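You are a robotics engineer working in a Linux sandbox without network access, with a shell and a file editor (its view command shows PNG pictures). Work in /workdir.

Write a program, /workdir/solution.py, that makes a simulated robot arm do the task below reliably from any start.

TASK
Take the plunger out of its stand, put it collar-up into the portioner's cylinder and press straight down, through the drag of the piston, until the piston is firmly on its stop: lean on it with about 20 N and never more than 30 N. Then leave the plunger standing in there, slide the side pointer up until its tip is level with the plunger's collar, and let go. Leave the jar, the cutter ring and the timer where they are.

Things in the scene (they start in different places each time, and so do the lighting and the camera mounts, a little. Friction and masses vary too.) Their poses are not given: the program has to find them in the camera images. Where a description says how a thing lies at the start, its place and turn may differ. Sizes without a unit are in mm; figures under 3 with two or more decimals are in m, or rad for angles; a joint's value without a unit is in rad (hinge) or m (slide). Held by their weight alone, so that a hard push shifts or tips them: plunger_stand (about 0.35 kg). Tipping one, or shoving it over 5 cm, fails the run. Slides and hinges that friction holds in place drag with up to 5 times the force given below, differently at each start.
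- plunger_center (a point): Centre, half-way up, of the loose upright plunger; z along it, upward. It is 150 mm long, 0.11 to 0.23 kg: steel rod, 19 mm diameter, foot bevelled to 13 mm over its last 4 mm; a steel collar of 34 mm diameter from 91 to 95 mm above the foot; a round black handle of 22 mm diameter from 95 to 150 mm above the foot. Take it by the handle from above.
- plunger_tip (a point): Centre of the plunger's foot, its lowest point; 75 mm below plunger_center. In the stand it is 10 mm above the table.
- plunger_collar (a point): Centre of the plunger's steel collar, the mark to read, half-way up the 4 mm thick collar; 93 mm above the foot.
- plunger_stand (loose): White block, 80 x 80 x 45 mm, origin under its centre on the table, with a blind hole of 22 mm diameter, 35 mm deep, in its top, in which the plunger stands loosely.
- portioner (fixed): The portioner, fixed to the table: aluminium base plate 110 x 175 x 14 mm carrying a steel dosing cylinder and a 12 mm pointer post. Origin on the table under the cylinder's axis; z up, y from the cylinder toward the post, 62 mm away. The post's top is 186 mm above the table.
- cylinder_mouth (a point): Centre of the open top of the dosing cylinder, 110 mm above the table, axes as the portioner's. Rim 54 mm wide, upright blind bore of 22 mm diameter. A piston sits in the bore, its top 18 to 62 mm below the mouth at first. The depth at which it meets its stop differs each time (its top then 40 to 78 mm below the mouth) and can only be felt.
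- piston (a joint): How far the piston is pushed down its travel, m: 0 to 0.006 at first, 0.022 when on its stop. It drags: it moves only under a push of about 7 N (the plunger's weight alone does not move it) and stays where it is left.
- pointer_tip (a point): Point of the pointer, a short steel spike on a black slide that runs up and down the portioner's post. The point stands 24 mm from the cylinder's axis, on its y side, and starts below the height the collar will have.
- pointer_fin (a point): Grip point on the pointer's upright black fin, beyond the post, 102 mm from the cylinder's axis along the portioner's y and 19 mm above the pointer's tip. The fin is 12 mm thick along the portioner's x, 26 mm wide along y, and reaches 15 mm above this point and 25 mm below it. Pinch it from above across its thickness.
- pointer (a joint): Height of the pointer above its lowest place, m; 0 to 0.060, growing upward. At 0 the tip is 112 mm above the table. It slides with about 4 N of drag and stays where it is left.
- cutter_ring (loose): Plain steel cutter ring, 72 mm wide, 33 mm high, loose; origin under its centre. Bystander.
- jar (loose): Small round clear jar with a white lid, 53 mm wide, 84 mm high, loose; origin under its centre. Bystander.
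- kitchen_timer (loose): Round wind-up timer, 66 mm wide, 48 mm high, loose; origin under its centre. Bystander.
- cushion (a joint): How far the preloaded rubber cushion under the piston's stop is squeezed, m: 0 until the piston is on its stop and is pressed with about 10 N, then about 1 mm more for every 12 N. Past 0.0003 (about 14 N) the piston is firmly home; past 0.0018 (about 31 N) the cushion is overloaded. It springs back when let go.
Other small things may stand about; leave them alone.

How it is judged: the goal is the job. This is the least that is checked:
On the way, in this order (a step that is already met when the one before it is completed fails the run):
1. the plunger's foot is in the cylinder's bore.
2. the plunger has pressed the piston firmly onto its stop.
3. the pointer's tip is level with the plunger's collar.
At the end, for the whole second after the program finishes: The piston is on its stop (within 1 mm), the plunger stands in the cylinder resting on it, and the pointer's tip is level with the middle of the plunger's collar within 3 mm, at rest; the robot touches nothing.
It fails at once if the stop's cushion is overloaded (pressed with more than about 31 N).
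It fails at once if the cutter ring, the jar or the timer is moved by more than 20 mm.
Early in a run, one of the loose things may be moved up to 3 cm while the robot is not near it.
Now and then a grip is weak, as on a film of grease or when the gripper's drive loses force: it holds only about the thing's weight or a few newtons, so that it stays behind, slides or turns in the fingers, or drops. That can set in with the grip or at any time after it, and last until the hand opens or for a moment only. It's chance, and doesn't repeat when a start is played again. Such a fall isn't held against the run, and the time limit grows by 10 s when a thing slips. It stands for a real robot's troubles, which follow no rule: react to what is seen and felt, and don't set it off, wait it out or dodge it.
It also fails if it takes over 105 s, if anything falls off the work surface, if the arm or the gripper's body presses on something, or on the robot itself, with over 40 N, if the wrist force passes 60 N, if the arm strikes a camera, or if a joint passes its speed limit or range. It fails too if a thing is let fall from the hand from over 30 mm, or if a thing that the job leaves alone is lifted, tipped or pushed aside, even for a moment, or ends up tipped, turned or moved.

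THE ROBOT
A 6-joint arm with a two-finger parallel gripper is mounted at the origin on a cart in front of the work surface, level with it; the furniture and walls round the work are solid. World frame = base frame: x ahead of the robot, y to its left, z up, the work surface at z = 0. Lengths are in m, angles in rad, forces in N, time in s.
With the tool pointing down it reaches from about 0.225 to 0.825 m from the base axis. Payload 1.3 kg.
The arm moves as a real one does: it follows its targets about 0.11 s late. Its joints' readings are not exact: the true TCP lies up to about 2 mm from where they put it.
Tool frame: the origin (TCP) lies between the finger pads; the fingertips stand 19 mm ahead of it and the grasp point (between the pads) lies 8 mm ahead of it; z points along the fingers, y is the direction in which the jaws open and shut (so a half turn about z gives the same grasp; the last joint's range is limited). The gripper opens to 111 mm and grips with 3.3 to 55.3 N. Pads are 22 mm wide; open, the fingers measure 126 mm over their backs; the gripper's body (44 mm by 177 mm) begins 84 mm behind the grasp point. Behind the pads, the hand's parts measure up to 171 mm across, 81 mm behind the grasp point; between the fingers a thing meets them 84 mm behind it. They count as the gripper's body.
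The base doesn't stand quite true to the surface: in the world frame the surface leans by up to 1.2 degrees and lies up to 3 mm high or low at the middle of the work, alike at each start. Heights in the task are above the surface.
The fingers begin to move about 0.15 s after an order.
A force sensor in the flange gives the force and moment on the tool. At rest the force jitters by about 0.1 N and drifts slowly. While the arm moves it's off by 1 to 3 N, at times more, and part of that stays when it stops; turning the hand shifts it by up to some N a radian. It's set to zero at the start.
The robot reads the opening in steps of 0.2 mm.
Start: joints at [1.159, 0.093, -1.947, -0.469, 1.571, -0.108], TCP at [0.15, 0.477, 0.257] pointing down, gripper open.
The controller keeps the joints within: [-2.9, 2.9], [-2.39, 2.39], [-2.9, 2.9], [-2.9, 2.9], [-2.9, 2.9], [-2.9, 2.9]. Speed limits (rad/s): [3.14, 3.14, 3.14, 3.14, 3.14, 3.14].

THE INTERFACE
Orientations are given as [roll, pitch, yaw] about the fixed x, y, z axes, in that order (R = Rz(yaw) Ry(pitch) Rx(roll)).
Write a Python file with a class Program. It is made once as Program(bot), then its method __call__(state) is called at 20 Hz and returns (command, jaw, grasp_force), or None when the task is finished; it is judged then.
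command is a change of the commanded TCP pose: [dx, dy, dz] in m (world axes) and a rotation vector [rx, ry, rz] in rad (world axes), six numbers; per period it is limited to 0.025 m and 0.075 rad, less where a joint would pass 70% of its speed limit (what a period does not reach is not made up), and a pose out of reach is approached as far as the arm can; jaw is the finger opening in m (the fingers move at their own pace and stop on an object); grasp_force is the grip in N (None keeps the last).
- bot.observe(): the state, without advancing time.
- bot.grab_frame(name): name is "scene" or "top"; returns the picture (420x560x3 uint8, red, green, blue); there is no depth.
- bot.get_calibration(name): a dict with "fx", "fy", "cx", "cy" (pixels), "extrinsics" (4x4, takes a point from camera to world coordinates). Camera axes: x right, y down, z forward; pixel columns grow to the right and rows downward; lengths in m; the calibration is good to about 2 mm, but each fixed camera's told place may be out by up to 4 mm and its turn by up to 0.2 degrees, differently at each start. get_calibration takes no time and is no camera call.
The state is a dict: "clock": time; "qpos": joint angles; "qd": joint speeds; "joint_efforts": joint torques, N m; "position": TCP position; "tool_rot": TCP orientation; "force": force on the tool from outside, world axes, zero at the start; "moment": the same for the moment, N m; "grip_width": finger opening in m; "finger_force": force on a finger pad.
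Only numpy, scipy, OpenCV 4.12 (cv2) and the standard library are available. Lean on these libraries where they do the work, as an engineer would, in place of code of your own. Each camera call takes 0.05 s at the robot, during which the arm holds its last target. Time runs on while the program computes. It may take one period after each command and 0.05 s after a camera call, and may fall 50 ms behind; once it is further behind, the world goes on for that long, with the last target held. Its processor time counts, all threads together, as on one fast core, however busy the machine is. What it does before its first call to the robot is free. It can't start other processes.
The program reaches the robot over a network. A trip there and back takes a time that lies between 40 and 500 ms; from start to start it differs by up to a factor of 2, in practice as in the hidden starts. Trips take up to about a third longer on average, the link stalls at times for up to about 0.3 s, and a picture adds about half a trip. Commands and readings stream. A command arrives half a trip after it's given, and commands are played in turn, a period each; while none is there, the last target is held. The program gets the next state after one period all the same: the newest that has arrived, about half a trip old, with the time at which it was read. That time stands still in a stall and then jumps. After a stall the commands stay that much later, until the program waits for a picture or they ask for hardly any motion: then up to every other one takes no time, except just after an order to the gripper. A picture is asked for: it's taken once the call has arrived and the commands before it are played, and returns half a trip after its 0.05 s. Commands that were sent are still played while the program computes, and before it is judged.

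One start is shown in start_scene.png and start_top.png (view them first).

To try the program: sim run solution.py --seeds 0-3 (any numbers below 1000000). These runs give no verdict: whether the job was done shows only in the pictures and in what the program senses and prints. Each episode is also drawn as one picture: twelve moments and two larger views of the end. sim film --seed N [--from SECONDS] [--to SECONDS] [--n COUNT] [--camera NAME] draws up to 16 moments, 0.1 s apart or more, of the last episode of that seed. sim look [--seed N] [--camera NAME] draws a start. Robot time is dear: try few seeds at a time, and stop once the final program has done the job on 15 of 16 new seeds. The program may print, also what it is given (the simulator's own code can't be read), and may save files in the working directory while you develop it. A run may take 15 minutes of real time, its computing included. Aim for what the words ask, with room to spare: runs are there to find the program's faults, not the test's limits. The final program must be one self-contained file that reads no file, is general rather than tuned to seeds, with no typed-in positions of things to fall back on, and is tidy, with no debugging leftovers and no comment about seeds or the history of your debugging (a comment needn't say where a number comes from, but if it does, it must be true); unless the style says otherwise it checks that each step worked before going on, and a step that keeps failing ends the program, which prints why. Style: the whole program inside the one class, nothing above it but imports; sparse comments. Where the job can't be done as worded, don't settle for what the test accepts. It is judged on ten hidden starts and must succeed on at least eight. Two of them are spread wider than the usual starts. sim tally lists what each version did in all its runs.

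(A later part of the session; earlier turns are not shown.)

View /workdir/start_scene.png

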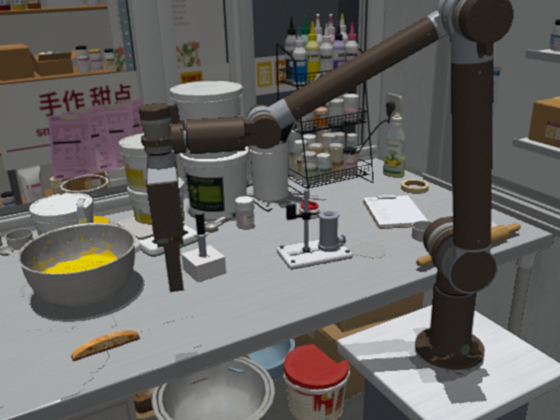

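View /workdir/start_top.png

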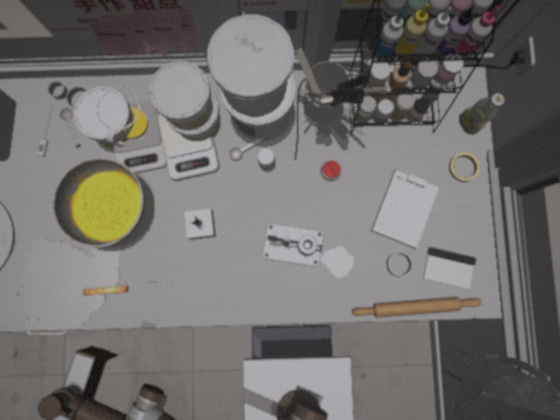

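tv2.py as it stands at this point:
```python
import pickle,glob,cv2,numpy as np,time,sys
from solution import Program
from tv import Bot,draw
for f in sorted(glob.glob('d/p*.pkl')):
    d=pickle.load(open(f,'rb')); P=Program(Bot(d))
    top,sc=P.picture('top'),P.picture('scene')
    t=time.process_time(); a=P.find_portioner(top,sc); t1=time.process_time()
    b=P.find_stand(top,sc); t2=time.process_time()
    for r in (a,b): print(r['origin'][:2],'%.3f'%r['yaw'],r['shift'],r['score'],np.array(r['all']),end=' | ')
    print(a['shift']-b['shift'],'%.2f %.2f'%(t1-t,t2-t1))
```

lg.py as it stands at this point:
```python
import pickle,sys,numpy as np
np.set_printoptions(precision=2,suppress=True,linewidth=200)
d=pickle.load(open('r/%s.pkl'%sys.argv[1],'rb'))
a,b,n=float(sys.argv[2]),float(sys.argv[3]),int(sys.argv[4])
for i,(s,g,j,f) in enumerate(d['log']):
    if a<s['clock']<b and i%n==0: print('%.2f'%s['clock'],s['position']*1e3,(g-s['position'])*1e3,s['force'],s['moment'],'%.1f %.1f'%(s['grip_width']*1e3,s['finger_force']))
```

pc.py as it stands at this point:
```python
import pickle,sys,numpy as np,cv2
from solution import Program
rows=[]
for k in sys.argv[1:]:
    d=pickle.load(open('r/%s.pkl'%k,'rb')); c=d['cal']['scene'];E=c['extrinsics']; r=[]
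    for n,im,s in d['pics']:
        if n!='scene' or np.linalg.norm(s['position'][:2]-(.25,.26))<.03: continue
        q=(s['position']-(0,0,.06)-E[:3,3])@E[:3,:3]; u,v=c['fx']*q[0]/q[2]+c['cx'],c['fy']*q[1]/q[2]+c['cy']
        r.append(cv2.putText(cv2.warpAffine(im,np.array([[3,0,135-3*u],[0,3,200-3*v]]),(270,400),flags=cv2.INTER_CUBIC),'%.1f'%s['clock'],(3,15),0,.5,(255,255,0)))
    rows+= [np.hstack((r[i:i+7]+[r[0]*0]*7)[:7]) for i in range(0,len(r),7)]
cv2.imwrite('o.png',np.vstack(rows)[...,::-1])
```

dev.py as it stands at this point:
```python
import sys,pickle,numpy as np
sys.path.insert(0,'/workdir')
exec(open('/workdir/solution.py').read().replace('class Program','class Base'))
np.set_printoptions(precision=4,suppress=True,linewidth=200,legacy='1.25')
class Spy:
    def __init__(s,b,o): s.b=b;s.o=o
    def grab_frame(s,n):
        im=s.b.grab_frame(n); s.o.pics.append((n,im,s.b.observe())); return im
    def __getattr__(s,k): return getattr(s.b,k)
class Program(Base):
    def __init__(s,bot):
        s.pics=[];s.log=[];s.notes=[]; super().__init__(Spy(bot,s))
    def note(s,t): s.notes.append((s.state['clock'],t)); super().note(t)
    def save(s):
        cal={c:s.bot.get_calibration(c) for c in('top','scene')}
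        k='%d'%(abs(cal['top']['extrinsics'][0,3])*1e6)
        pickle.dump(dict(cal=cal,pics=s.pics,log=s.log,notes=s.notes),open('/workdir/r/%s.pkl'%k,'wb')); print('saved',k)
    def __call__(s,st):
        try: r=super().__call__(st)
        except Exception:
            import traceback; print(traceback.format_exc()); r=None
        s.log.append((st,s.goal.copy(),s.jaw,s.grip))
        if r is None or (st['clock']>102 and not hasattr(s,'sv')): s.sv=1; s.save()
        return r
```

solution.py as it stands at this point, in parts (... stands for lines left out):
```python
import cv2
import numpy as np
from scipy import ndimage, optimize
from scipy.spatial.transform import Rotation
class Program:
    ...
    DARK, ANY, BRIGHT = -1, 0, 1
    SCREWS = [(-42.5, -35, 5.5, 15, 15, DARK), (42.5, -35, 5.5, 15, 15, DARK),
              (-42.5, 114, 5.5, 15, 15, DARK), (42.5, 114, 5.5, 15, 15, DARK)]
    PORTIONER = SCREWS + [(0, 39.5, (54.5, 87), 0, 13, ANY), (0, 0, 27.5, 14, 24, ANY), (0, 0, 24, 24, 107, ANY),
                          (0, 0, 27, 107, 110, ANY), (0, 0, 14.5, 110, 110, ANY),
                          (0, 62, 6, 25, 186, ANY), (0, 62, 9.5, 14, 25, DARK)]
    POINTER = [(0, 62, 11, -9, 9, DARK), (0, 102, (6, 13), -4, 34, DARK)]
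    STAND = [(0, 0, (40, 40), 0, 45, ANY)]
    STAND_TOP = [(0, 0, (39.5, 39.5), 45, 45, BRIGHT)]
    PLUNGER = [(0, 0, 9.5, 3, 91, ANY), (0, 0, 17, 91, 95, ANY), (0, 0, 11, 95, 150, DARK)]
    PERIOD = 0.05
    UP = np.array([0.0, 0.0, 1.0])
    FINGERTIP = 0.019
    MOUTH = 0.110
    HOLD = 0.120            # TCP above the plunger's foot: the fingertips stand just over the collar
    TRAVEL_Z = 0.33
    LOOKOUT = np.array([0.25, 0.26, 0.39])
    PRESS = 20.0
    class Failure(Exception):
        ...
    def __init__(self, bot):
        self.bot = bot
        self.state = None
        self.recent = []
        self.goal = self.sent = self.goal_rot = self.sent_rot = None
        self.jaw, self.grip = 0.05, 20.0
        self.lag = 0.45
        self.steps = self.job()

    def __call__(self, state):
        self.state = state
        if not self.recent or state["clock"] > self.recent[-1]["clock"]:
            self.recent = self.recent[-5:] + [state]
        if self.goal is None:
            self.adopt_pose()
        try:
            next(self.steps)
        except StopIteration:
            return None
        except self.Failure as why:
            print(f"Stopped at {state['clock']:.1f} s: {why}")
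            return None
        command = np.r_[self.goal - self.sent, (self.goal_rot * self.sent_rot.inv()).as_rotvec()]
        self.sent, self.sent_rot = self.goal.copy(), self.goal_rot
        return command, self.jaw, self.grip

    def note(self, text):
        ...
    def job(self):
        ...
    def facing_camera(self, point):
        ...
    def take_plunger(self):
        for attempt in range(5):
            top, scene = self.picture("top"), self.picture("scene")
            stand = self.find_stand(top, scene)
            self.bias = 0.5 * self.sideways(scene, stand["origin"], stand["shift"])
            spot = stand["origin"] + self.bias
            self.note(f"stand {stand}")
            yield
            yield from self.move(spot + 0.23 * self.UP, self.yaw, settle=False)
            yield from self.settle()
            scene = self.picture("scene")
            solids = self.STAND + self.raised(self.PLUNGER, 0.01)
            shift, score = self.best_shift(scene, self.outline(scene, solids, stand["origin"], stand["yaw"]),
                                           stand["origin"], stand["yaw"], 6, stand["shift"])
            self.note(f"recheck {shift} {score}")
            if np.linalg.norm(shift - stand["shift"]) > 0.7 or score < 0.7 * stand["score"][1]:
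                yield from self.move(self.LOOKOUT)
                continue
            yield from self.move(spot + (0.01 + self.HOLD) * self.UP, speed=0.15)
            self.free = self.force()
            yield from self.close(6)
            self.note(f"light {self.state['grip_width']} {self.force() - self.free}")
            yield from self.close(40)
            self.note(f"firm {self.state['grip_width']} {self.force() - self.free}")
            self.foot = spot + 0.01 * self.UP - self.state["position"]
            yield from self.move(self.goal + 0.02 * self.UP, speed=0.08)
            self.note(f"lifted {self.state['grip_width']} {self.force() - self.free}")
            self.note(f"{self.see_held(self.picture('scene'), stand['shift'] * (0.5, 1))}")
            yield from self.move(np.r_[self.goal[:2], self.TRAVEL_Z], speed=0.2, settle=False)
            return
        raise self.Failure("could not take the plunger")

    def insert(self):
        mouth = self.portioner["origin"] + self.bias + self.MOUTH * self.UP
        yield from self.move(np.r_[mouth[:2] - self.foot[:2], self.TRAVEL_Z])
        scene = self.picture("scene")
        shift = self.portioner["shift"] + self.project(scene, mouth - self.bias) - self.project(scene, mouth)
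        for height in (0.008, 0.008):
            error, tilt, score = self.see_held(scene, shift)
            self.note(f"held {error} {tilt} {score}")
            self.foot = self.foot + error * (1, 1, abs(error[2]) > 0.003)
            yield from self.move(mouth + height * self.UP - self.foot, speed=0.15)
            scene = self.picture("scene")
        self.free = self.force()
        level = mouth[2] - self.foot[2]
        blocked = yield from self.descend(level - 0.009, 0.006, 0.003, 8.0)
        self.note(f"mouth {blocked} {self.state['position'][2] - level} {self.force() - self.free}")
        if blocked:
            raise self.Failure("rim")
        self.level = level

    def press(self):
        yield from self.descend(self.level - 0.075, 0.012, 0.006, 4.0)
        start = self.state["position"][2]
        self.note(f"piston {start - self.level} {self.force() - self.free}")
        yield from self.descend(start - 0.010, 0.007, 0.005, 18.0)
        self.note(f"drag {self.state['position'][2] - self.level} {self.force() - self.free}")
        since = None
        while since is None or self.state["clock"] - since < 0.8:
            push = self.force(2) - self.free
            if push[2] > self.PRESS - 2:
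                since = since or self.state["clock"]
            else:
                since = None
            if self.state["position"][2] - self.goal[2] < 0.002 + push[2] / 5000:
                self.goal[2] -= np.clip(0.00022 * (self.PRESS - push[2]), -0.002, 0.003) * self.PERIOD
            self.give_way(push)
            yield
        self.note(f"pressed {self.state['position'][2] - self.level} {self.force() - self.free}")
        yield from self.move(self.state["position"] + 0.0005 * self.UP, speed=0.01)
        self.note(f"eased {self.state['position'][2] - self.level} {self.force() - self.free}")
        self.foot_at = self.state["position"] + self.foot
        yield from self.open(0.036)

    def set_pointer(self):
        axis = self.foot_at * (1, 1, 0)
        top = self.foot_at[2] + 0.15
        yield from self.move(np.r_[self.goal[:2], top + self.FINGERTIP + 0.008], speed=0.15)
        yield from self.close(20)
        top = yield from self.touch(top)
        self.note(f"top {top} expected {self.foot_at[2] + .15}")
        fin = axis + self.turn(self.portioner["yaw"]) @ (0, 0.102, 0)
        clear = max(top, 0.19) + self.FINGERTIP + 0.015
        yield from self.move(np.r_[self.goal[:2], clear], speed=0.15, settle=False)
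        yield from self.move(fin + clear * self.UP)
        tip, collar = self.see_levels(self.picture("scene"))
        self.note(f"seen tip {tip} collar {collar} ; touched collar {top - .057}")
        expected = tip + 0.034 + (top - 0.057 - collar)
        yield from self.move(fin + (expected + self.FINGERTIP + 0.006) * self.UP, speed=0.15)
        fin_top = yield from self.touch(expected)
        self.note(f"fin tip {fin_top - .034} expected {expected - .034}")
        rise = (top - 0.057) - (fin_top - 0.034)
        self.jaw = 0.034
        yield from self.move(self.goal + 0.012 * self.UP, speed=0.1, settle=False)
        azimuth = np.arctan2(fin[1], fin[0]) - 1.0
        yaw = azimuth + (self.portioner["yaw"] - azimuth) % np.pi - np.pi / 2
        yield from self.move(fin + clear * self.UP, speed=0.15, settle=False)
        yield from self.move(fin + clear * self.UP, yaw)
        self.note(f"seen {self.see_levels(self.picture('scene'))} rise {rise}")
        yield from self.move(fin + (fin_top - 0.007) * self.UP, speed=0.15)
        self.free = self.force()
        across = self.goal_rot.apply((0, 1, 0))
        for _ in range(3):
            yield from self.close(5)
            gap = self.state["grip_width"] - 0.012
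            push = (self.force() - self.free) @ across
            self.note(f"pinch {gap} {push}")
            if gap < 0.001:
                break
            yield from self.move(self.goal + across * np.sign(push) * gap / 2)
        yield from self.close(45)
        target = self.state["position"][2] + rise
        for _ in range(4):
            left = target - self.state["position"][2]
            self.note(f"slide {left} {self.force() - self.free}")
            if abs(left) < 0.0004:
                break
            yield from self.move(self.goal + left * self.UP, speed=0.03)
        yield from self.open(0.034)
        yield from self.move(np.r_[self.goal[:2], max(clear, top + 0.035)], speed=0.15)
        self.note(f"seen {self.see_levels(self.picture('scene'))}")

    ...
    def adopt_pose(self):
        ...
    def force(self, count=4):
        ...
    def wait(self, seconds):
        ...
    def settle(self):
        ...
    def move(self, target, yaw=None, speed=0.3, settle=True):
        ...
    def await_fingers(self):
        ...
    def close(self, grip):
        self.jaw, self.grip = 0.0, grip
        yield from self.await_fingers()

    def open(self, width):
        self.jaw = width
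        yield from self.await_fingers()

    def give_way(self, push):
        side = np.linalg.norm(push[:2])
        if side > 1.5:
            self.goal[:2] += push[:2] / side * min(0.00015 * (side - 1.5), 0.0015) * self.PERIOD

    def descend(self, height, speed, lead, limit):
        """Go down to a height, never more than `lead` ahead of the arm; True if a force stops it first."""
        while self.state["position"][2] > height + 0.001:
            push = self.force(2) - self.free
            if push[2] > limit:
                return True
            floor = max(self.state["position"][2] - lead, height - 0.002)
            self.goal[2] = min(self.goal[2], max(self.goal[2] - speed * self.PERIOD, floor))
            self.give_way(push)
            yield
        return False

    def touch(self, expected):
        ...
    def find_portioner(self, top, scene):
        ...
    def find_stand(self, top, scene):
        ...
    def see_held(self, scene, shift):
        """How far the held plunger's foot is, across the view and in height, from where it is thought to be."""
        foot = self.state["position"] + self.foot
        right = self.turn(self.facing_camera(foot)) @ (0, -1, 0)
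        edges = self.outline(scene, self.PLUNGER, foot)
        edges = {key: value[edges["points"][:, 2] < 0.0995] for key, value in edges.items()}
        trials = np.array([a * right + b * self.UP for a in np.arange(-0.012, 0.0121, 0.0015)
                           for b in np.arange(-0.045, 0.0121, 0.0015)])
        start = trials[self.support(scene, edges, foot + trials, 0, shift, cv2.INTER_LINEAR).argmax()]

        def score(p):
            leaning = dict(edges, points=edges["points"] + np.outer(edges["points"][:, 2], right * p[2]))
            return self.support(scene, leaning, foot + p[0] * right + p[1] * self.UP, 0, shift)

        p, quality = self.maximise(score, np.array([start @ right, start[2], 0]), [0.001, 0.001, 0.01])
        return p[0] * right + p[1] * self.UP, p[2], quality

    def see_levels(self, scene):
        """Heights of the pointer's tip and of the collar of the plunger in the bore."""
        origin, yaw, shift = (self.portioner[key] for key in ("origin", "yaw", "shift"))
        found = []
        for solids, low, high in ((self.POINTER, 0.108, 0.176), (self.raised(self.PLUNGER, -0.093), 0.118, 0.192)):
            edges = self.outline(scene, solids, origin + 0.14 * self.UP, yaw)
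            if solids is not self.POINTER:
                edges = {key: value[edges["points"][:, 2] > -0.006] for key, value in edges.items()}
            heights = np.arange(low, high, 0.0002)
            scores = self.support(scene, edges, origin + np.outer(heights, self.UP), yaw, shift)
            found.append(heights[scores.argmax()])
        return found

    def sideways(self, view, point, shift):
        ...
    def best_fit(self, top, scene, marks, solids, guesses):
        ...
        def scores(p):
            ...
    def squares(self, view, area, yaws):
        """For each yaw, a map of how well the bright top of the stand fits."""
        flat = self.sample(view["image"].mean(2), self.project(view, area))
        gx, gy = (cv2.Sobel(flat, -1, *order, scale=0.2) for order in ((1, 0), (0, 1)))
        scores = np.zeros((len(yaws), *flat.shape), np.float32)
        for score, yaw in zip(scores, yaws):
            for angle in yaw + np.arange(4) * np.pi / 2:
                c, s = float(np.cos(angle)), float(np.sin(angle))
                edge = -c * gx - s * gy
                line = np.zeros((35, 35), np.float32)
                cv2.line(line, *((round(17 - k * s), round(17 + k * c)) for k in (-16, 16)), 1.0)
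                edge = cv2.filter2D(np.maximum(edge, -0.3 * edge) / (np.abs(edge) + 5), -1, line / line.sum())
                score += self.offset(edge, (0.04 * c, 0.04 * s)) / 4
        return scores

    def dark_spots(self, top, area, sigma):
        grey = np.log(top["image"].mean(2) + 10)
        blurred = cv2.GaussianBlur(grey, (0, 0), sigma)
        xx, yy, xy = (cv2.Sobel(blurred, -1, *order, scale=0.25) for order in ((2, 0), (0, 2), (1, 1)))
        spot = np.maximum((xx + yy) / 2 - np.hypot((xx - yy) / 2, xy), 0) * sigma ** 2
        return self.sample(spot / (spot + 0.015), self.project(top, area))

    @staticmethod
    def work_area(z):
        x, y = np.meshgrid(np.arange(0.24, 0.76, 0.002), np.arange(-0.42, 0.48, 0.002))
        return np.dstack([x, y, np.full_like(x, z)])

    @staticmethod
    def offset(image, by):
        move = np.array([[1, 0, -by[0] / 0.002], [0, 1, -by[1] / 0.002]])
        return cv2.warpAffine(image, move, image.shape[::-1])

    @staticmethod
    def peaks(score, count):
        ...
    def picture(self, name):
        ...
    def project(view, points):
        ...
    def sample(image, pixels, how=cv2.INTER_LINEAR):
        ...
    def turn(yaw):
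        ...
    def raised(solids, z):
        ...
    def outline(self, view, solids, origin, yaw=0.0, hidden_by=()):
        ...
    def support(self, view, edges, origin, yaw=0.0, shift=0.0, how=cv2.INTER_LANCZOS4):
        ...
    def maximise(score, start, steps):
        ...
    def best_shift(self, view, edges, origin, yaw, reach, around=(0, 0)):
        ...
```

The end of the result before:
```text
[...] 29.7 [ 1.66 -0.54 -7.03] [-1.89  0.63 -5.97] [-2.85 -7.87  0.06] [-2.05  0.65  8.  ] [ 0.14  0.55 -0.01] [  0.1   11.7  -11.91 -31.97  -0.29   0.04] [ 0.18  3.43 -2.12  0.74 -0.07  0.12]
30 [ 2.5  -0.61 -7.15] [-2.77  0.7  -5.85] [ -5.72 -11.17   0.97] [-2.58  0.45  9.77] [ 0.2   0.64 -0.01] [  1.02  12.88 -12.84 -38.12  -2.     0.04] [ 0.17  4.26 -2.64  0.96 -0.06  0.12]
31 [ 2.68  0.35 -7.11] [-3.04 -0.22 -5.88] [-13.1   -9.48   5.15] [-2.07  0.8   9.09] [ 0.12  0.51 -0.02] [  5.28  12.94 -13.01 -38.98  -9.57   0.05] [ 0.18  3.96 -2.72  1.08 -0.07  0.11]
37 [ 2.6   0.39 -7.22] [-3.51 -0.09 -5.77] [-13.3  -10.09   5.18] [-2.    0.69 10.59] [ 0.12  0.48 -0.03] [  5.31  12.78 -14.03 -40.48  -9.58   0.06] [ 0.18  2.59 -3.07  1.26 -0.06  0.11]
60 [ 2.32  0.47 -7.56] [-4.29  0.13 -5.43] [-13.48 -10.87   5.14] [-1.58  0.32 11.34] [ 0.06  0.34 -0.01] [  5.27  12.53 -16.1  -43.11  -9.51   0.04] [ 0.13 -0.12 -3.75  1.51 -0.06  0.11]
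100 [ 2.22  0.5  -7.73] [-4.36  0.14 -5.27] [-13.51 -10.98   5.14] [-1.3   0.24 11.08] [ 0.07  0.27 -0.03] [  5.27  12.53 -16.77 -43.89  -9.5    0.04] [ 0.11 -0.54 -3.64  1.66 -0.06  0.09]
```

```bash
cd /workdir; python3 - <<'E'
s=open('solution.py').read()
def sub(a,b,new):
    global s
    i=s.index(a); j=s.index(b,i); s=s[:i]+new+s[j:]
sub('        self.free = self.force()\n        level','    def set_pointer','''        self.start_contact()
        level = mouth[2] - self.foot[2]
        blocked = yield from self.descend(level - 0.009, 0.008, 0.005, 6.0)
        self.note(f"mouth {blocked} {self.state['position'][2] - level} {self.force() - self.free}")
        if blocked:
            raise self.Failure("rim")
        self.level = level

    def press(self):
        yield from self.descend(self.level - 0.075, 0.014, 0.008, 3.0)
        start = self.state["position"][2]
        self.note(f"piston {start - self.level} {self.force() - self.free}")
        since = None
        while since is None or self.state["clock"] - since < 1.5:
            push = self.force(2) - self.free
            if push[2] > self.PRESS - 2:
                since = since or self.state["clock"]
            else:
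                since = None
            if self.fresh():
                self.goal[2] -= np.clip(0.0005 * (self.PRESS - push[2]), -0.004, 0.006) * self.PERIOD
            self.keep_straight(push)
            yield
        self.note(f"pressed {self.state['position'][2] - self.level} {self.force() - self.free}")
        yield from self.unload()
        self.note(f"eased {self.state['position'][2] - self.level} {self.force() - self.free}")
        self.foot_at = self.state["position"] + self.foot
        yield from self.open(0.036)

''')
sub('    def give_way','    def descend','''    def start_contact(self):
        self.free = self.force()
        self.line = np.array(self.state["position"][:2])
        self.upright = Rotation.from_euler("xyz", self.state["tool_rot"])

    def fresh(self):
        return self.stale < 2

    def keep_straight(self, push):
        """The arm bows under load: steer it back onto its line, and let the line give way to side forces."""
        if not self.fresh():
            return
        side = np.linalg.norm(push[:2])
        if side > 2:
            self.line += push[:2] / side * min(0.0002 * (side - 2), 0.001) * self.PERIOD
        gain = 0.6 / self.lag * self.PERIOD
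        self.goal[:2] += gain * (self.line - self.state["position"][:2])
        tilt = (self.upright * Rotation.from_euler("xyz", self.state["tool_rot"]).inv()).as_rotvec()
        self.goal_rot = Rotation.from_rotvec(gain * tilt * (1, 1, 0)) * self.goal_rot

    def unload(self):
        yield from self.move(np.array(self.state["position"]), self.upright.as_euler("xyz")[2], speed=0.025)

''')
s=s.replace('self.give_way(push)','self.keep_straight(push)')
s=s.replace('''        if not self.recent or state["clock"] > self.recent[-1]["clock"]:
''','''        self.stale += 1
        if not self.recent or state["clock"] > self.recent[-1]["clock"]:
            self.stale = 0
''').replace("        self.recent = []\n","        self.recent, self.stale = [], 0\n")
s=s.replace('''        self.free = self.force()
        if not (yield from self.descend(expected + self.FINGERTIP - 0.008, 0.004, 0.0022, 2.0)):''','''        self.start_contact()
        if not (yield from self.descend(expected + self.FINGERTIP - 0.008, 0.004, 0.003, 1.5)):''')
sub('        target = self.state["position"][2] + rise','        yield from self.open(0.034)','''        target = self.state["position"][2] + rise
        self.start_contact()
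        while (left := target - self.state["position"][2]) > 0.0005:
            if self.fresh():
                self.goal[2] += np.clip(0.45 / self.lag * left, 0.001, 0.015) * self.PERIOD
            self.keep_straight(self.force(2) - self.free)
            yield
        self.note(f"slid {left} {self.force() - self.free}")
        yield from self.unload()
        self.note(f"unloaded {target - self.state['position'][2]} {self.force() - self.free}")
''')
sub('        edges = {key: value[edges["points"][:, 2] < 0.0995]','        trials','')
sub('        def score(p):\n            leaning','    def see_levels','''        p, quality = self.maximise(lambda p: self.support(scene, edges, foot + p[0] * right + p[1] * self.UP, 0, shift),
                                   np.array([start @ right, start[2]]), [0.001, 0.001])
        return p[0] * right + p[1] * self.UP, quality

''')
s=s.replace('error, tilt, score = self','error, score = self').replace('{error} {tilt} {score}','{error} {score}')
s=s.replace('''speed=0.15)
            scene = self.picture("scene")
        self.start''','''speed=0.15)
            scene = self.picture("scene") if _ == 0 else None
        self.start''').replace("for height in (0.008, 0.008):","for _, height in enumerate((0.007, 0.007)):")
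s=s.replace('''                line = np.zeros((35, 35), np.float32)
                cv2.line(line, *((round(17 - k * s), round(17 + k * c)) for k in (-16, 16)), 1.0)
                edge = cv2.filter2D(np.maximum(edge, -0.3 * edge) / (np.abs(edge) + 5), -1, line / line.sum())
                score += self.offset(edge, (0.04 * c, 0.04 * s)) / 4
''','''                edge = np.maximum(edge, -0.3 * edge) / (np.abs(edge) + 5)
                for along in np.linspace(-0.032, 0.032, 9):
                    score += self.offset(edge, (0.04 * c - along * s, 0.04 * s + along * c)) / 36
''')
sub('        move = np.array([[1, 0, -by','    @staticmethod\n    def peaks','''        return np.roll(image, (-round(by[1] / 0.002), -round(by[0] / 0.002)), (0, 1))

''')
open('solution.py','w').write(s)
d=open('dev.py').read().replace("        s.log.append","        if st['clock']-(s.notes[-1][0] if s.notes else 0)>20: print('HANG'); r=None\n        s.log.append")
open('dev.py','w').write(d)
E
OMP_NUM_THREADS=1 python3 tv2.py | cut -d'|' -f2,3; sim run dev.py --seeds 0-1
```

```text
 [0.558 0.223] 0.289 [1.375 1.737] [0.634 0.587] [1.22 0.7  0.69 0.53 0.65] | [0.049 0.261] 1.01 0.42
 [ 0.467 -0.201] 0.994 [-1.266 -1.168] [0.635 0.627] [1.24 0.66 0.48 0.47 0.55] | [ 0.34 -0.36] 0.55 0.45
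 [ 0.579 -0.038] 0.206 [-0.639  0.473] [0.754 0.498] [1.22 0.67 0.48 0.63 0.54] | [ 0.681 -0.984] 0.89 0.47
 [0.551 0.17 ] 0.846 [-1.976  0.366] [0.492 0.627] [1.09 0.52 0.62 0.54 0.64] | [ 0.369 -0.466] 0.67 0.44
 [ 0.399 -0.154] 1.049 [-1.096  0.346] [0.722 0.513] [1.24 0.68 0.69 0.5  0.49] | [0.118 0.75 ] 0.81 0.42
 [ 0.421 -0.237] 1.126 [2.238 1.891] [0.406 0.629] [1.   0.58 0.47 0.46 0.59] | [ 0.488 -0.792] 0.47 0.38
 [0.424 0.111] 1.268 [ 1.89  -0.421] [0.568 0.654] [1.21 0.54 0.6  0.52 0.49] | [-0.284 -0.01 ] 0.52 0.54
 [ 0.56  -0.131] 0.220 [-1.175  0.242] [0.498 0.578] [1.07 0.56 0.54 0.48 0.55] | [-0.42  -0.769] 0.94 0.43
 [ 0.573 -0.047] 1.410 [-0.239  3.011] [0.725 0.525] [1.24 0.67 0.77 0.67 0.55] | [-0.165  0.1  ] 0.50 0.43
 [ 0.606 -0.153] 0.239 [0.708 0.287] [0.735 0.523] [1.25 0.56 0.67 0.54 0.51] | [-0.155  0.008] 0.47 0.40
 [ 0.606 -0.111] 0.105 [2.896 2.654] [0.72  0.552] [1.27 0.59 0.64 0.51 0.62] | [-0.143 -0.232] 2.12 0.47
 [0.572 0.202] 0.731 [0.983 0.483] [0.733 0.574] [1.29 0.65 0.49 0.53 0.62] | [ 0.309 -0.024] 0.54 0.42
 [0.549 0.268] 0.083 [1.393 0.685] [0.692 0.56 ] [1.23 0.55 0.55 0.54 0.5 ] | [-0.882  0.335] 0.70 0.47
 [0.517 0.247] 1.153 [-2.1   -0.329] [0.76  0.641] [1.4  0.62 0.5  0.61 0.66] | [0.176 0.141] 0.58 0.46
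 [ 0.626 -0.139] 1.143 [-1.749  0.333] [0.529 0.577] [1.09 0.52 0.44 0.6  0.61] | [0.611 0.025] 0.59 0.47
 [0.417 0.12 ] 0.416 [0.972 2.027] [0.581 0.663] [1.24 0.36 0.54 0.66 0.51] | [0.272 0.36 ] 1.08 0.41
seed 0: ran (69.29 s, 1.28 s of it while the program computed)
  peaks (forces smoothed over 0.04 s; joint_speed as a share of its limit): {'wrist_N': 20.57, 'joint_speed': 0.4}
  printed:
      2.5 s  stand {'origin': array([ 0.6058, -0.1107,  0.    ]), 'yaw': 0.10279892789327907, 'shift': array([2.893 , 2.6589]), 'score': array([0.7223, 0.5509]), 'all': [1.27, 0.58, 0.64, 0.51, 0.6]}
      8.8 s  recheck [2.893  2.6589] 0.5406302139449822
     11.7 s  light 0.021816000000000002 [ 0.052   0.119  -0.1243]
     12.3 s  firm 0.02121 [0.0911 0.2248 0.0133]
     13.6 s  lifted 0.02121 [-1.1077  0.5218 -2.6798]
     13.6 s  (array([-0.0011, -0.0018,  0.0012]), 0.3918628094672406)
     18.0 s  held [-0.0003 -0.0008 -0.0009] 0.39853246573361994
     19.9 s  held [-0.0001 -0.0003 -0.0015] 0.38155613748935463
     23.4 s  mouth False -0.008297792151674588 [-0.1623  0.0298  0.0322]
     27.9 s  piston -0.0594943761626642 [-0.9438 -0.1493  1.6979]
     35.9 s  pressed -0.07723129974644946 [-0.5436 -0.3668 19.5507]
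     37.7 s  eased -0.07694316651835034 [-2.9535 -1.3055 14.4497]
     45.3 s  touch [-0.3688 -0.4796  5.3996]
     45.3 s  top 0.18116722899636278 expected 0.18305683348164964
     47.3 s  seen tip 0.1148000000000002 collar 0.12740000000000026 ; touched collar 0.12416722899636279
     50.9 s  touch [-5.2284 -2.7369  6.5212]
     50.9 s  fin tip 0.11392385948353936 expected 0.11156722899636273
     54.0 s  seen [0.11440000000000018, 0.12740000000000026] rise 0.010243369512823425
     56.7 s  pinch -8.200000000000048e-05 8.588859978908921
     62.9 s  slid 0.0004782058007356538 [ -3.8967  -0.8144 -17.47  ]
     65.0 s  unloaded 0.0006038460802163526 [ 5.2563  1.8129 -8.605 ]
     67.4 s  seen [0.1250000000000005, 0.12780000000000027]
     67.4 s  done
    saved 431402
seed 1: ran (65.66 s, 1.16 s of it while the program computed)
  peaks (forces smoothed over 0.04 s; joint_speed as a share of its limit): {'wrist_N': 19.31, 'joint_speed': 0.37}
  printed:
      2.5 s  stand {'origin': array([0.5492, 0.2681, 0.    ]), 'yaw': 0.08307742124337386, 'shift': array([1.3772, 0.712 ]), 'score': array([0.6912, 0.5598]), 'all': [1.23, 0.49, 0.55, 0.54, 0.5]}
      8.4 s  recheck [1.3559 0.4601] 0.5672470841012
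     11.3 s  light 0.021816000000000002 [-0.0509 -0.0446 -0.337 ]
     11.9 s  firm 0.02121 [-0.5454 -0.3945  0.074 ]
     13.3 s  lifted 0.02121 [-0.9446 -0.6476 -1.7471]
     13.3 s  (array([0.0012, 0.0031, 0.0033]), 0.4234121759794173)
     17.9 s  held [-0.0002 -0.0002 -0.0001] 0.4184287343680593
     19.8 s  held [0.0006 0.0008 0.0011] 0.4199981006649599
     23.3 s  mouth False -0.008034759699731636 [0.2798 0.4717 0.2448]
     25.7 s  piston -0.037008025479760565 [-0.3537  0.6897  2.8874]
     33.9 s  pressed -0.05932291968908618 [-3.5044 -0.3609 20.0413]
     35.6 s  eased -0.05887881056942004 [-3.6815  1.2059 14.9604]
     42.9 s  touch [-0.7153 -0.001   5.2369]
     42.9 s  top 0.2004174771994609 expected 0.20112118943057994
     44.5 s  seen tip 0.11460000000000019 collar 0.1458000000000008 ; touched collar 0.1434174771994609
     49.2 s  touch [-6.2081  0.8596  8.7613]
     49.2 s  fin tip 0.11200099739175326 expected 0.11221747719946029
     51.7 s  seen [0.11440000000000018, 0.1460000000000008] rise 0.03141647980770765
     54.8 s  pinch 0.00012000000000000031 0.7585552755880623
     59.7 s  slid 0.0004109177526267771 [  2.6612  -0.6967 -15.3252]
     61.2 s  unloaded -0.003008281718393291 [ -4.8315  -0.8463 -12.226 ]
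     63.7 s  seen [0.1472000000000011, 0.1460000000000008]
     63.7 s  done
    saved 433632
seed 0 drawn, picture: /workdir/pics/film_23_0.png
seed 1 drawn, picture: /workdir/pics/film_23_1.png
2 run
```

```bash
cd /workdir; python3 lg.py 431402 27 39 4; echo; python3 lg.py 433632 53 63 3; python3 pc.py 431402 433632
```

View /workdir/pics/film_23_1.png

```text
27.23 [531.63 242.14 177.5 ] [ 0.49 -1.23 -5.88] [ 5.53 -8.32 -1.75] [-0.3  -0.18 -0.1 ] 21.2 39.9
27.43 [531.67 242.11 175.32] [ 0.56 -1.47 -6.5 ] [ 5.66 -8.42 -1.4 ] [-0.3  -0.19 -0.09] 21.2 39.9
27.63 [531.77 242.07 173.31] [ 0.58 -1.69 -7.29] [ 5.32 -8.24 -1.18] [-0.3  -0.19 -0.1 ] 21.2 39.9
27.83 [532.54 241.68 171.49] [-0.14 -1.5  -8.  ] [ 4.39 -8.5   0.81] [-0.37  0.05 -0.08] 21.2 39.9
28.02 [533.89 241.24 171.32] [-1.84 -1.13 -9.02] [ 2.33 -9.41  7.77] [-0.63  0.77 -0.1 ] 21.2 39.9
28.23 [535.01 240.86 170.33] [-3.69 -0.71 -8.93] [ 1.26 -9.81 10.47] [-0.72  1.03 -0.09] 21.2 39.9
28.42 [534.96 240.84 169.07] [-4.45 -0.63 -8.45] [ 1.42 -9.67 10.92] [-0.68  0.99 -0.09] 21.2 39.9
28.42 [534.96 240.84 169.07] [-4.65 -0.62 -8.65] [ 1.42 -9.67 10.92] [-0.68  0.99 -0.09] 21.2 39.9
28.82 [534.83 240.85 168.31] [-5.32 -0.56 -8.69] [ 2.55 -9.71 10.45] [-0.63  0.79 -0.08] 21.2 39.9
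29.03 [534.84 240.83 168.31] [-6.14 -0.49 -9.49] [ 2.49 -9.7  10.63] [-0.63  0.79 -0.08] 21.2 39.9
29.21 [534.76 240.83 168.26] [ -6.87  -0.44 -10.23] [ 2.71 -9.67 10.5 ] [-0.59  0.72 -0.07] 21.2 39.9
29.43 [534.52 240.79 168.01] [ -7.4   -0.35 -10.8 ] [ 3.57 -9.31 10.43] [-0.53  0.43 -0.09] 21.2 39.9
29.62 [534.37 240.79 167.91] [ -7.97  -0.29 -11.54] [ 4.3  -8.78 10.  ] [-0.43  0.23 -0.09] 21.2 39.9
29.82 [534.3  240.81 167.29] [ -8.6   -0.26 -11.76] [ 5.05 -8.39 10.38] [-0.34  0.   -0.11] 21.2 39.9
30.03 [534.12 240.82 166.82] [ -9.09  -0.21 -12.13] [ 5.61 -8.48 10.28] [-0.3  -0.2  -0.09] 21.2 39.9
30.15 [533.81 240.81 166.27] [ -9.35  -0.15 -12.41] [ 6.09 -8.36 10.28] [-0.21 -0.39 -0.09] 21.2 39.9
30.43 [533.53 240.84 165.61] [ -9.43  -0.15 -12.39] [ 7.19 -8.29  9.96] [-0.14 -0.63 -0.11] 21.2 39.9
30.61 [533.36 240.86 165.32] [ -9.71  -0.13 -12.96] [ 7.38 -8.01  9.93] [-0.12 -0.65 -0.1 ] 21.2 39.9
30.82 [533.27 240.81 164.75] [-10.04  -0.04 -13.24] [ 7.53 -7.9  10.14] [-0.11 -0.7  -0.1 ] 21.2 39.9
31.03 [533.06 240.85 163.99] [-10.23  -0.03 -13.32] [ 7.29 -8.03  9.91] [-0.13 -0.73 -0.1 ] 21.2 39.9
31.23 [533.04 240.8  163.32] [-10.57   0.07 -13.49] [ 7.64 -7.95 10.16] [-0.11 -0.71 -0.1 ] 21.2 39.9
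31.41 [533.   240.79 162.69] [-10.88   0.14 -13.73] [ 7.46 -7.87 10.11] [-0.12 -0.71 -0.09] 21.2 39.9
31.62 [532.97 240.76 162.  ] [-11.18   0.22 -13.89] [ 7.14 -7.9  10.24] [-0.13 -0.69 -0.08] 21.2 39.9
31.82 [532.92 240.77 161.34] [-11.46   0.28 -14.07] [ 7.62 -7.9  10.23] [-0.1  -0.72 -0.09] 21.2 39.9
32.03 [532.84 240.78 160.56] [-11.53   0.3  -13.71] [ 7.87 -7.72 10.04] [-0.09 -0.83 -0.1 ] 21.2 39.9
32.23 [532.7  240.77 160.  ] [-11.66   0.37 -14.01] [ 7.95 -7.68  9.79] [-0.07 -0.86 -0.1 ] 21.2 39.9
32.43 [532.44 240.95 159.29] [-11.61   0.24 -14.19] [ 7.92 -7.84  9.72] [-0.06 -0.89 -0.09] 21.2 39.9
32.62 [532.37 241.04 158.62] [-11.7    0.15 -14.4 ] [ 7.97 -7.84  9.62] [-0.05 -0.93 -0.08] 21.2 39.9
32.83 [532.12 241.05 157.65] [-11.58   0.13 -14.3 ] [ 7.73 -7.85  9.82] [-0.04 -0.89 -0.11] 21.2 39.9
33.02 [531.97 241.02 156.76] [-11.48   0.16 -14.27] [ 7.81 -7.61  9.81] [-0.04 -0.92 -0.1 ] 21.2 39.9
33.23 [531.83 241.02 155.85] [-11.36   0.16 -14.22] [ 8.05 -7.72 10.07] [-0.06 -0.89 -0.08] 21.2 39.9
33.43 [531.84 240.99 155.  ] [-11.36   0.21 -14.23] [ 8.22 -7.73 10.13] [-0.04 -0.92 -0.12] 21.2 39.9
33.63 [531.88 241.   154.25] [-11.4    0.22 -14.35] [ 7.78 -7.6  10.18] [-0.07 -0.84 -0.09] 21.2 39.9
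33.83 [532.07 241.01 154.07] [-11.62   0.22 -14.9 ] [ 6.89 -8.07 12.17] [-0.18 -0.52 -0.09] 21.2 39.9
34.02 [532.25 241.05 153.87] [-11.88   0.19 -15.25] [ 5.46 -8.67 14.1 ] [-0.3  -0.21 -0.08] 21.2 39.9
34.23 [532.43 241.04 153.77] [-12.19   0.2  -15.52] [ 4.89 -8.93 15.73] [-0.39  0.04 -0.09] 21.2 39.9
34.43 [532.57 241.07 153.74] [-12.5    0.18 -15.7 ] [ 4.28 -8.92 16.98] [-0.44  0.22 -0.07] 21.2 39.9
34.63 [532.58 241.13 153.71] [-12.7   0.1 -15.8] [ 4.09 -9.01 17.61] [-0.47  0.27 -0.08] 21.2 39.9
34.83 [532.61 241.12 153.71] [-12.93   0.1  -15.87] [ 4.07 -9.11 17.89] [-0.47  0.3  -0.06] 21.2 39.9
35.03 [532.6  241.13 153.71] [-13.11   0.07 -15.94] [ 4.05 -9.03 17.77] [-0.47  0.29 -0.07] 21.2 39.9
35.22 [532.61 241.11 153.69] [-13.32   0.08 -16.01] [ 4.03 -9.1  17.61] [-0.48  0.3  -0.07] 21.2 39.9
35.43 [532.54 241.12 153.69] [-13.42   0.05 -16.07] [ 4.67 -9.07 18.  ] [-0.43  0.17 -0.07] 21.2 39.9
35.63 [532.48 241.13 153.69] [-13.54   0.03 -16.12] [ 4.79 -9.07 18.03] [-0.4   0.07 -0.09] 21.2 39.9
35.83 [532.42 241.13 153.67] [-13.62   0.01 -16.15] [ 4.9  -8.71 17.98] [-0.38  0.   -0.08] 21.2 39.9
36.02 [532.38 241.1  153.65] [-12.77   0.03 -15.18] [ 5.12 -8.92 18.26] [-0.36 -0.07 -0.08] 21.2 39.9
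36.23 [532.35 241.12 153.67] [-10.68   0.02 -12.74] [ 5.44 -8.67 18.39] [-0.32 -0.17 -0.08] 21.2 39.9
36.43 [532.34 241.1  153.66] [-7.86  0.03 -9.41] [ 5.58 -8.67 18.37] [-0.32 -0.15 -0.09] 21.2 39.9
36.60 [532.38 241.1  153.68] [-4.9   0.03 -5.86] [ 5.43 -8.54 18.35] [-0.34 -0.1  -0.11] 21.2 39.9
36.83 [532.69 241.14 153.71] [-2.55 -0.01 -2.72] [ 3.92 -9.01 17.2 ] [-0.48  0.38 -0.09] 21.2 39.9
37.02 [532.76 241.21 153.76] [-0.8  -0.08 -0.63] [ 4.75 -8.66 15.2 ] [-0.38  0.12 -0.09] 21.2 39.9
37.21 [533.03 241.25 153.86] [-0.62 -0.11 -0.18] [ 3.7  -9.43 14.11] [-0.51  0.46 -0.09] 21.2 39.9
37.43 [533.35 241.25 153.96] [-0.93 -0.12 -0.27] [ 2.83 -9.7  13.4 ] [-0.61  0.7  -0.09] 21.2 39.9
37.62 [533.43 241.24 154.  ] [-1.02 -0.11 -0.31] [  2.5  -10.    12.94] [-0.61  0.74 -0.09] 21.2 39.9
37.83 [533.44 241.24 153.97] [-1.02 -0.11 -0.28] [ 2.69 -9.79 12.7 ] [-0.63  0.75 -0.09] 21.2 39.9
38.02 [533.45 241.23 153.99] [-1.03 -0.1  -0.31] [ 2.41 -9.74 13.04] [-0.62  0.76 -0.1 ] 21.2 39.9
38.20 [530.18 240.5  148.67] [2.24 0.63 5.01] [ 4.46 -9.17 -2.6 ] [-0.33 -0.07 -0.11] 29.9 0.0
38.42 [532.53 241.22 152.62] [-0.12 -0.09  1.07] [ 6.17 -8.49  2.8 ] [-0.28 -0.24 -0.1 ] 36.0 0.0
38.62 [531.49 240.92 151.62] [0.93 0.21 9.69] [ 4.68 -8.73 -0.1 ] [-0.32 -0.14 -0.09] 36.0 0.0
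38.83 [531.58 241.11 152.45] [ 0.84  0.02 32.67] [ 5.4  -8.56  0.15] [-0.32 -0.17 -0.09] 36.0 0.0

53.03 [551.78 -30.5  204.56] [ -1.56  -0.06 -56.49] [-7.62  6.25  0.3 ] [ 0.02  0.05 -0.13] 33.9 0.0
53.18 [551.79 -30.52 184.16] [ -1.57  -0.04 -44.53] [-6.74  5.03  0.55] [ 0.02  0.06 -0.12] 33.9 0.0
53.33 [551.8  -30.53 166.04] [ -1.58  -0.03 -27.04] [-7.88  5.03  0.72] [ 0.01  0.06 -0.12] 33.9 0.0
53.48 [551.68 -30.56 150.19] [ -1.45  -0.   -11.19] [-7.52  5.85  0.69] [ 0.01  0.04 -0.13] 33.9 0.0
53.62 [550.88 -30.43 142.23] [-0.66 -0.13 -3.23] [-7.26  5.25 -0.22] [ 0.03  0.05 -0.14] 33.9 0.0
53.78 [550.94 -30.42 140.71] [-0.72 -0.14 -1.71] [-7.49  5.54  0.39] [ 0.    0.06 -0.15] 33.9 0.0
53.93 [550.68 -30.39 140.13] [-0.46 -0.17 -1.13] [-7.31  5.38  0.44] [ 0.02  0.04 -0.12] 33.9 0.0
54.07 [550.56 -30.43 139.9 ] [-0.33 -0.13 -0.9 ] [-7.38  5.53  0.32] [ 0.    0.04 -0.13] 33.9 0.0
54.23 [550.49 -30.4  139.77] [-0.26 -0.16 -0.77] [-7.49  5.49  0.52] [ 0.01  0.05 -0.13] 33.9 0.0
54.37 [550.46 -30.4  139.71] [-0.23 -0.16 -0.71] [-7.6   5.57  0.37] [ 0.02  0.06 -0.11] 33.9 0.0
54.53 [550.44 -30.39 139.69] [-0.21 -0.16 -0.69] [-7.32  5.48  0.15] [ 0.02  0.05 -0.14] 23.0 0.0
54.67 [550.16 -30.5  139.65] [ 0.07 -0.06 -0.65] [-8.15  5.84  1.19] [ 0.05  0.3  -0.17] 12.1 5.0
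54.83 [550.16 -30.5  139.62] [ 0.06 -0.06 -0.62] [-8.5   5.72  1.48] [ 0.09  0.41 -0.18] 12.1 5.0
54.98 [550.16 -30.49 139.63] [ 0.06 -0.07 -0.62] [-8.62  5.84  1.85] [ 0.07  0.45 -0.19] 12.1 5.0
55.11 [550.12 -30.51 139.61] [ 0.1  -0.05 -0.61] [-8.73  6.18  2.66] [ 0.1   0.68 -0.24] 11.9 45.0
55.28 [550.13 -30.51 139.62] [ 0.09 -0.05 -0.62] [-8.45  6.27  2.57] [ 0.1   0.63 -0.27] 11.9 45.0
55.42 [550.11 -30.48 139.59] [ 0.11 -0.08  0.91] [-8.36  6.33  2.53] [ 0.1   0.63 -0.27] 11.9 45.0
55.58 [550.11 -30.49 139.59] [ 0.11 -0.07  3.16] [-8.34  6.24  2.44] [ 0.1   0.63 -0.27] 11.9 45.0
55.73 [550.11 -30.49 139.61] [ 0.11 -0.07  5.39] [-8.45  6.24  2.43] [ 0.09  0.64 -0.29] 11.9 45.0
55.88 [550.07 -30.49 139.58] [ 0.15 -0.08  7.67] [-7.83  6.03  2.39] [ 0.08  0.47 -0.27] 11.9 45.0
56.03 [549.99 -30.53 139.72] [ 0.25 -0.03  9.78] [-1.6   5.43 -0.64] [-0.13 -0.9  -0.25] 11.9 45.0
56.17 [549.9  -30.59 139.93] [ 0.41  0.05 11.82] [ 4.05  5.16 -8.42] [-0.35 -2.21 -0.2 ] 11.9 45.0
56.33 [549.85 -30.65 140.3 ] [ 0.56  0.13 13.71] [  7.35   5.06 -12.57] [-0.5  -3.04 -0.16] 11.9 45.0
56.45 [549.84 -30.63 141.87] [ 0.72  0.14 14.38] [  7.39   4.67 -12.54] [-0.5  -3.02 -0.19] 11.9 45.0
56.62 [549.85 -30.63 144.31] [ 0.88  0.16 14.19] [  7.29   4.49 -12.95] [-0.49 -2.97 -0.17] 11.9 45.0
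56.77 [549.86 -30.64 146.25] [ 1.07  0.18 14.5 ] [  7.42   4.92 -12.66] [-0.47 -2.93 -0.19] 11.9 45.0
56.93 [549.86 -30.65 148.49] [ 1.3   0.2  14.51] [  7.14   4.82 -12.35] [-0.45 -2.82 -0.17] 11.9 45.0
57.08 [549.86 -30.68 150.47] [ 1.55  0.25 14.78] [  7.13   4.73 -12.69] [-0.44 -2.76 -0.18] 11.9 45.0
57.23 [549.87 -30.66 152.41] [ 1.83  0.25 15.09] [  6.9    5.48 -13.07] [-0.39 -2.69 -0.17] 11.9 45.0
57.38 [549.87 -30.68 154.26] [ 2.15  0.28 15.49] [  7.2    5.44 -12.51] [-0.36 -2.62 -0.16] 11.9 45.0
57.52 [549.89 -30.64 156.19] [ 2.47  0.24 15.81] [  6.62   5.41 -12.77] [-0.29 -2.56 -0.13] 11.9 45.0
57.67 [549.92 -30.66 158.11] [ 2.81  0.26 15.93] [  6.71   5.04 -12.62] [-0.26 -2.5  -0.11] 11.9 45.0
57.83 [549.95 -30.64 160.03] [ 3.17  0.24 15.75] [  6.17   5.17 -12.34] [-0.22 -2.43 -0.13] 11.9 45.0
57.98 [549.97 -30.64 161.97] [ 3.57  0.25 15.29] [  4.95   5.3  -12.44] [-0.18 -2.34 -0.12] 11.9 45.0
58.11 [550.   -30.66 163.37] [ 3.98  0.26 15.1 ] [  4.56   5.   -12.5 ] [-0.14 -2.27 -0.12] 11.9 45.0
58.27 [550.02 -30.62 164.81] [ 4.42  0.21 14.64] [  4.     5.42 -12.93] [-0.1  -2.18 -0.11] 11.9 45.0
58.40 [550.03 -30.63 165.77] [ 4.91  0.21 14.5 ] [  3.42   4.97 -12.91] [-0.11 -2.07 -0.11] 11.9 45.0
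58.58 [550.08 -30.62 166.74] [ 5.38  0.18 14.21] [  2.82   4.66 -12.8 ] [-0.06 -1.97 -0.13] 11.9 45.0
58.73 [550.1  -30.62 167.25] [ 5.89  0.17 14.29] [  2.06   4.8  -12.79] [-0.03 -1.85 -0.12] 11.9 45.0
58.88 [550.13 -30.6  167.61] [ 6.43  0.11 14.46] [  1.14   4.84 -12.88] [ 0.   -1.72 -0.1 ] 11.9 45.0
59.02 [550.16 -30.61 167.81] [ 6.99  0.09 14.75] [  0.36   4.95 -13.02] [ 0.02 -1.61 -0.11] 11.9 45.0
59.17 [550.17 -30.6  167.88] [ 7.59  0.05 15.15] [ -0.61   5.05 -12.84] [ 0.03 -1.46 -0.11] 11.9 45.0
59.33 [550.2  -30.61 167.93] [ 8.2   0.01 15.57] [ -1.55   5.11 -12.86] [ 0.06 -1.32 -0.11] 11.9 45.0
59.47 [550.2  -30.59 167.95] [ 8.87 -0.05 16.01] [ -2.09   5.05 -12.96] [ 0.06 -1.17 -0.12] 11.9 45.0
59.62 [550.35 -30.56 169.62] [ 9.39 -0.14 14.69] [ -7.05   5.36 -12.5 ] [ 0.35 -0.17 -0.12] 11.9 45.0
59.75 [550.45 -30.5  172.41] [ 8.77 -0.19 11.14] [-12.52   5.74 -12.89] [ 0.65  1.06 -0.16] 11.9 45.0
59.92 [550.5  -30.5  173.97] [ 7.38 -0.16  7.62] [-15.07   5.86 -12.66] [ 0.77  1.74 -0.17] 11.9 45.0
60.05 [550.53 -30.47 174.04] [ 5.52 -0.16  4.88] [-16.05   5.56 -12.9 ] [ 0.77  1.85 -0.18] 11.9 45.0
60.23 [550.52 -30.5  174.05] [ 3.54 -0.1   1.95] [-15.96   5.56 -12.93] [ 0.77  1.85 -0.16] 11.9 45.0
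60.38 [550.53 -30.5  174.04] [ 1.7  -0.07 -0.72] [-15.96   5.51 -12.88] [ 0.73  1.87 -0.17] 11.9 45.0
60.52 [550.54 -30.49 174.04] [ 0.36 -0.06 -2.68] [-16.41   5.02 -12.56] [ 0.61  1.92 -0.22] 11.9 45.0
60.68 [550.53 -30.48 174.05] [-0.16 -0.05 -3.44] [-16.57   4.55 -12.47] [ 0.46  1.98 -0.27] 11.9 45.0
60.83 [550.48 -30.51 174.04] [-0.1  -0.03 -3.43] [-15.19   5.09 -11.09] [ 0.39  1.76 -0.28] 11.9 45.0
60.98 [550.43 -30.55 174.01] [-0.06  0.01 -3.4 ] [-13.5    5.48 -10.01] [ 0.3   1.52 -0.29] 11.9 45.0
61.12 [550.42 -30.53 174.02] [-0.04 -0.   -3.42] [-13.24   5.35  -9.69] [ 0.26  1.45 -0.28] 11.9 45.0
61.28 [550.43 -30.53 174.02] [-0.06 -0.   -3.42] [-13.2    5.35  -9.71] [ 0.26  1.46 -0.29] 11.9 45.0
61.41 [550.43 -30.53 174.03] [-0.06 -0.01 -3.43] [-13.09   5.56  -9.76] [ 0.28  1.45 -0.28] 11.9 45.0
61.58 [550.42 -30.56 174.02] [-0.04  0.02 -3.41] [-13.15   5.34  -9.76] [ 0.27  1.45 -0.28] 11.9 45.0
61.73 [555.78 -32.25 180.38] [-5.41  1.72 -9.78] [-6.02  4.91  1.55] [-0.   -0.06 -0.12] 22.8 0.0
61.87 [555.82 -29.59 179.93] [-5.45 -0.94 -9.33] [-7.81  5.52  0.61] [ 0.03  0.09 -0.14] 33.3 0.0
62.02 [555.03 -30.08 179.13] [-4.65 -0.46 -8.52] [-7.48  5.2   0.26] [ 0.01  0.09 -0.11] 33.9 0.0
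62.17 [553.45 -30.44 177.05] [-3.08 -0.09  1.21] [-6.97  5.65  0.34] [ 0.04  0.05 -0.12] 33.9 0.0
62.33 [552.32 -30.56 174.37] [-1.95  0.02 21.75] [-7.3   5.66  0.34] [ 0.02  0.05 -0.12] 33.9 0.0
62.47 [551.93 -30.6  173.26] [-1.56  0.07 43.27] [-7.07  5.47 -0.09] [ 0.02  0.06 -0.13] 33.9 0.0
62.62 [546.73 -29.85 170.86] [ 3.65 -0.69 60.97] [-7.6   5.69 -2.29] [ 0.02  0.1  -0.13] 33.9 0.0
62.78 [548.93 -30.12 192.54] [ 1.45 -0.41 42.88] [-6.83  6.3  -0.39] [ 0.02  0.03 -0.12] 33.9 0.0
62.92 [549.16 -30.15 211.37] [ 1.21 -0.39 24.05] [-7.16  5.57  0.49] [ 0.02  0.04 -0.11] 33.9 0.0
```

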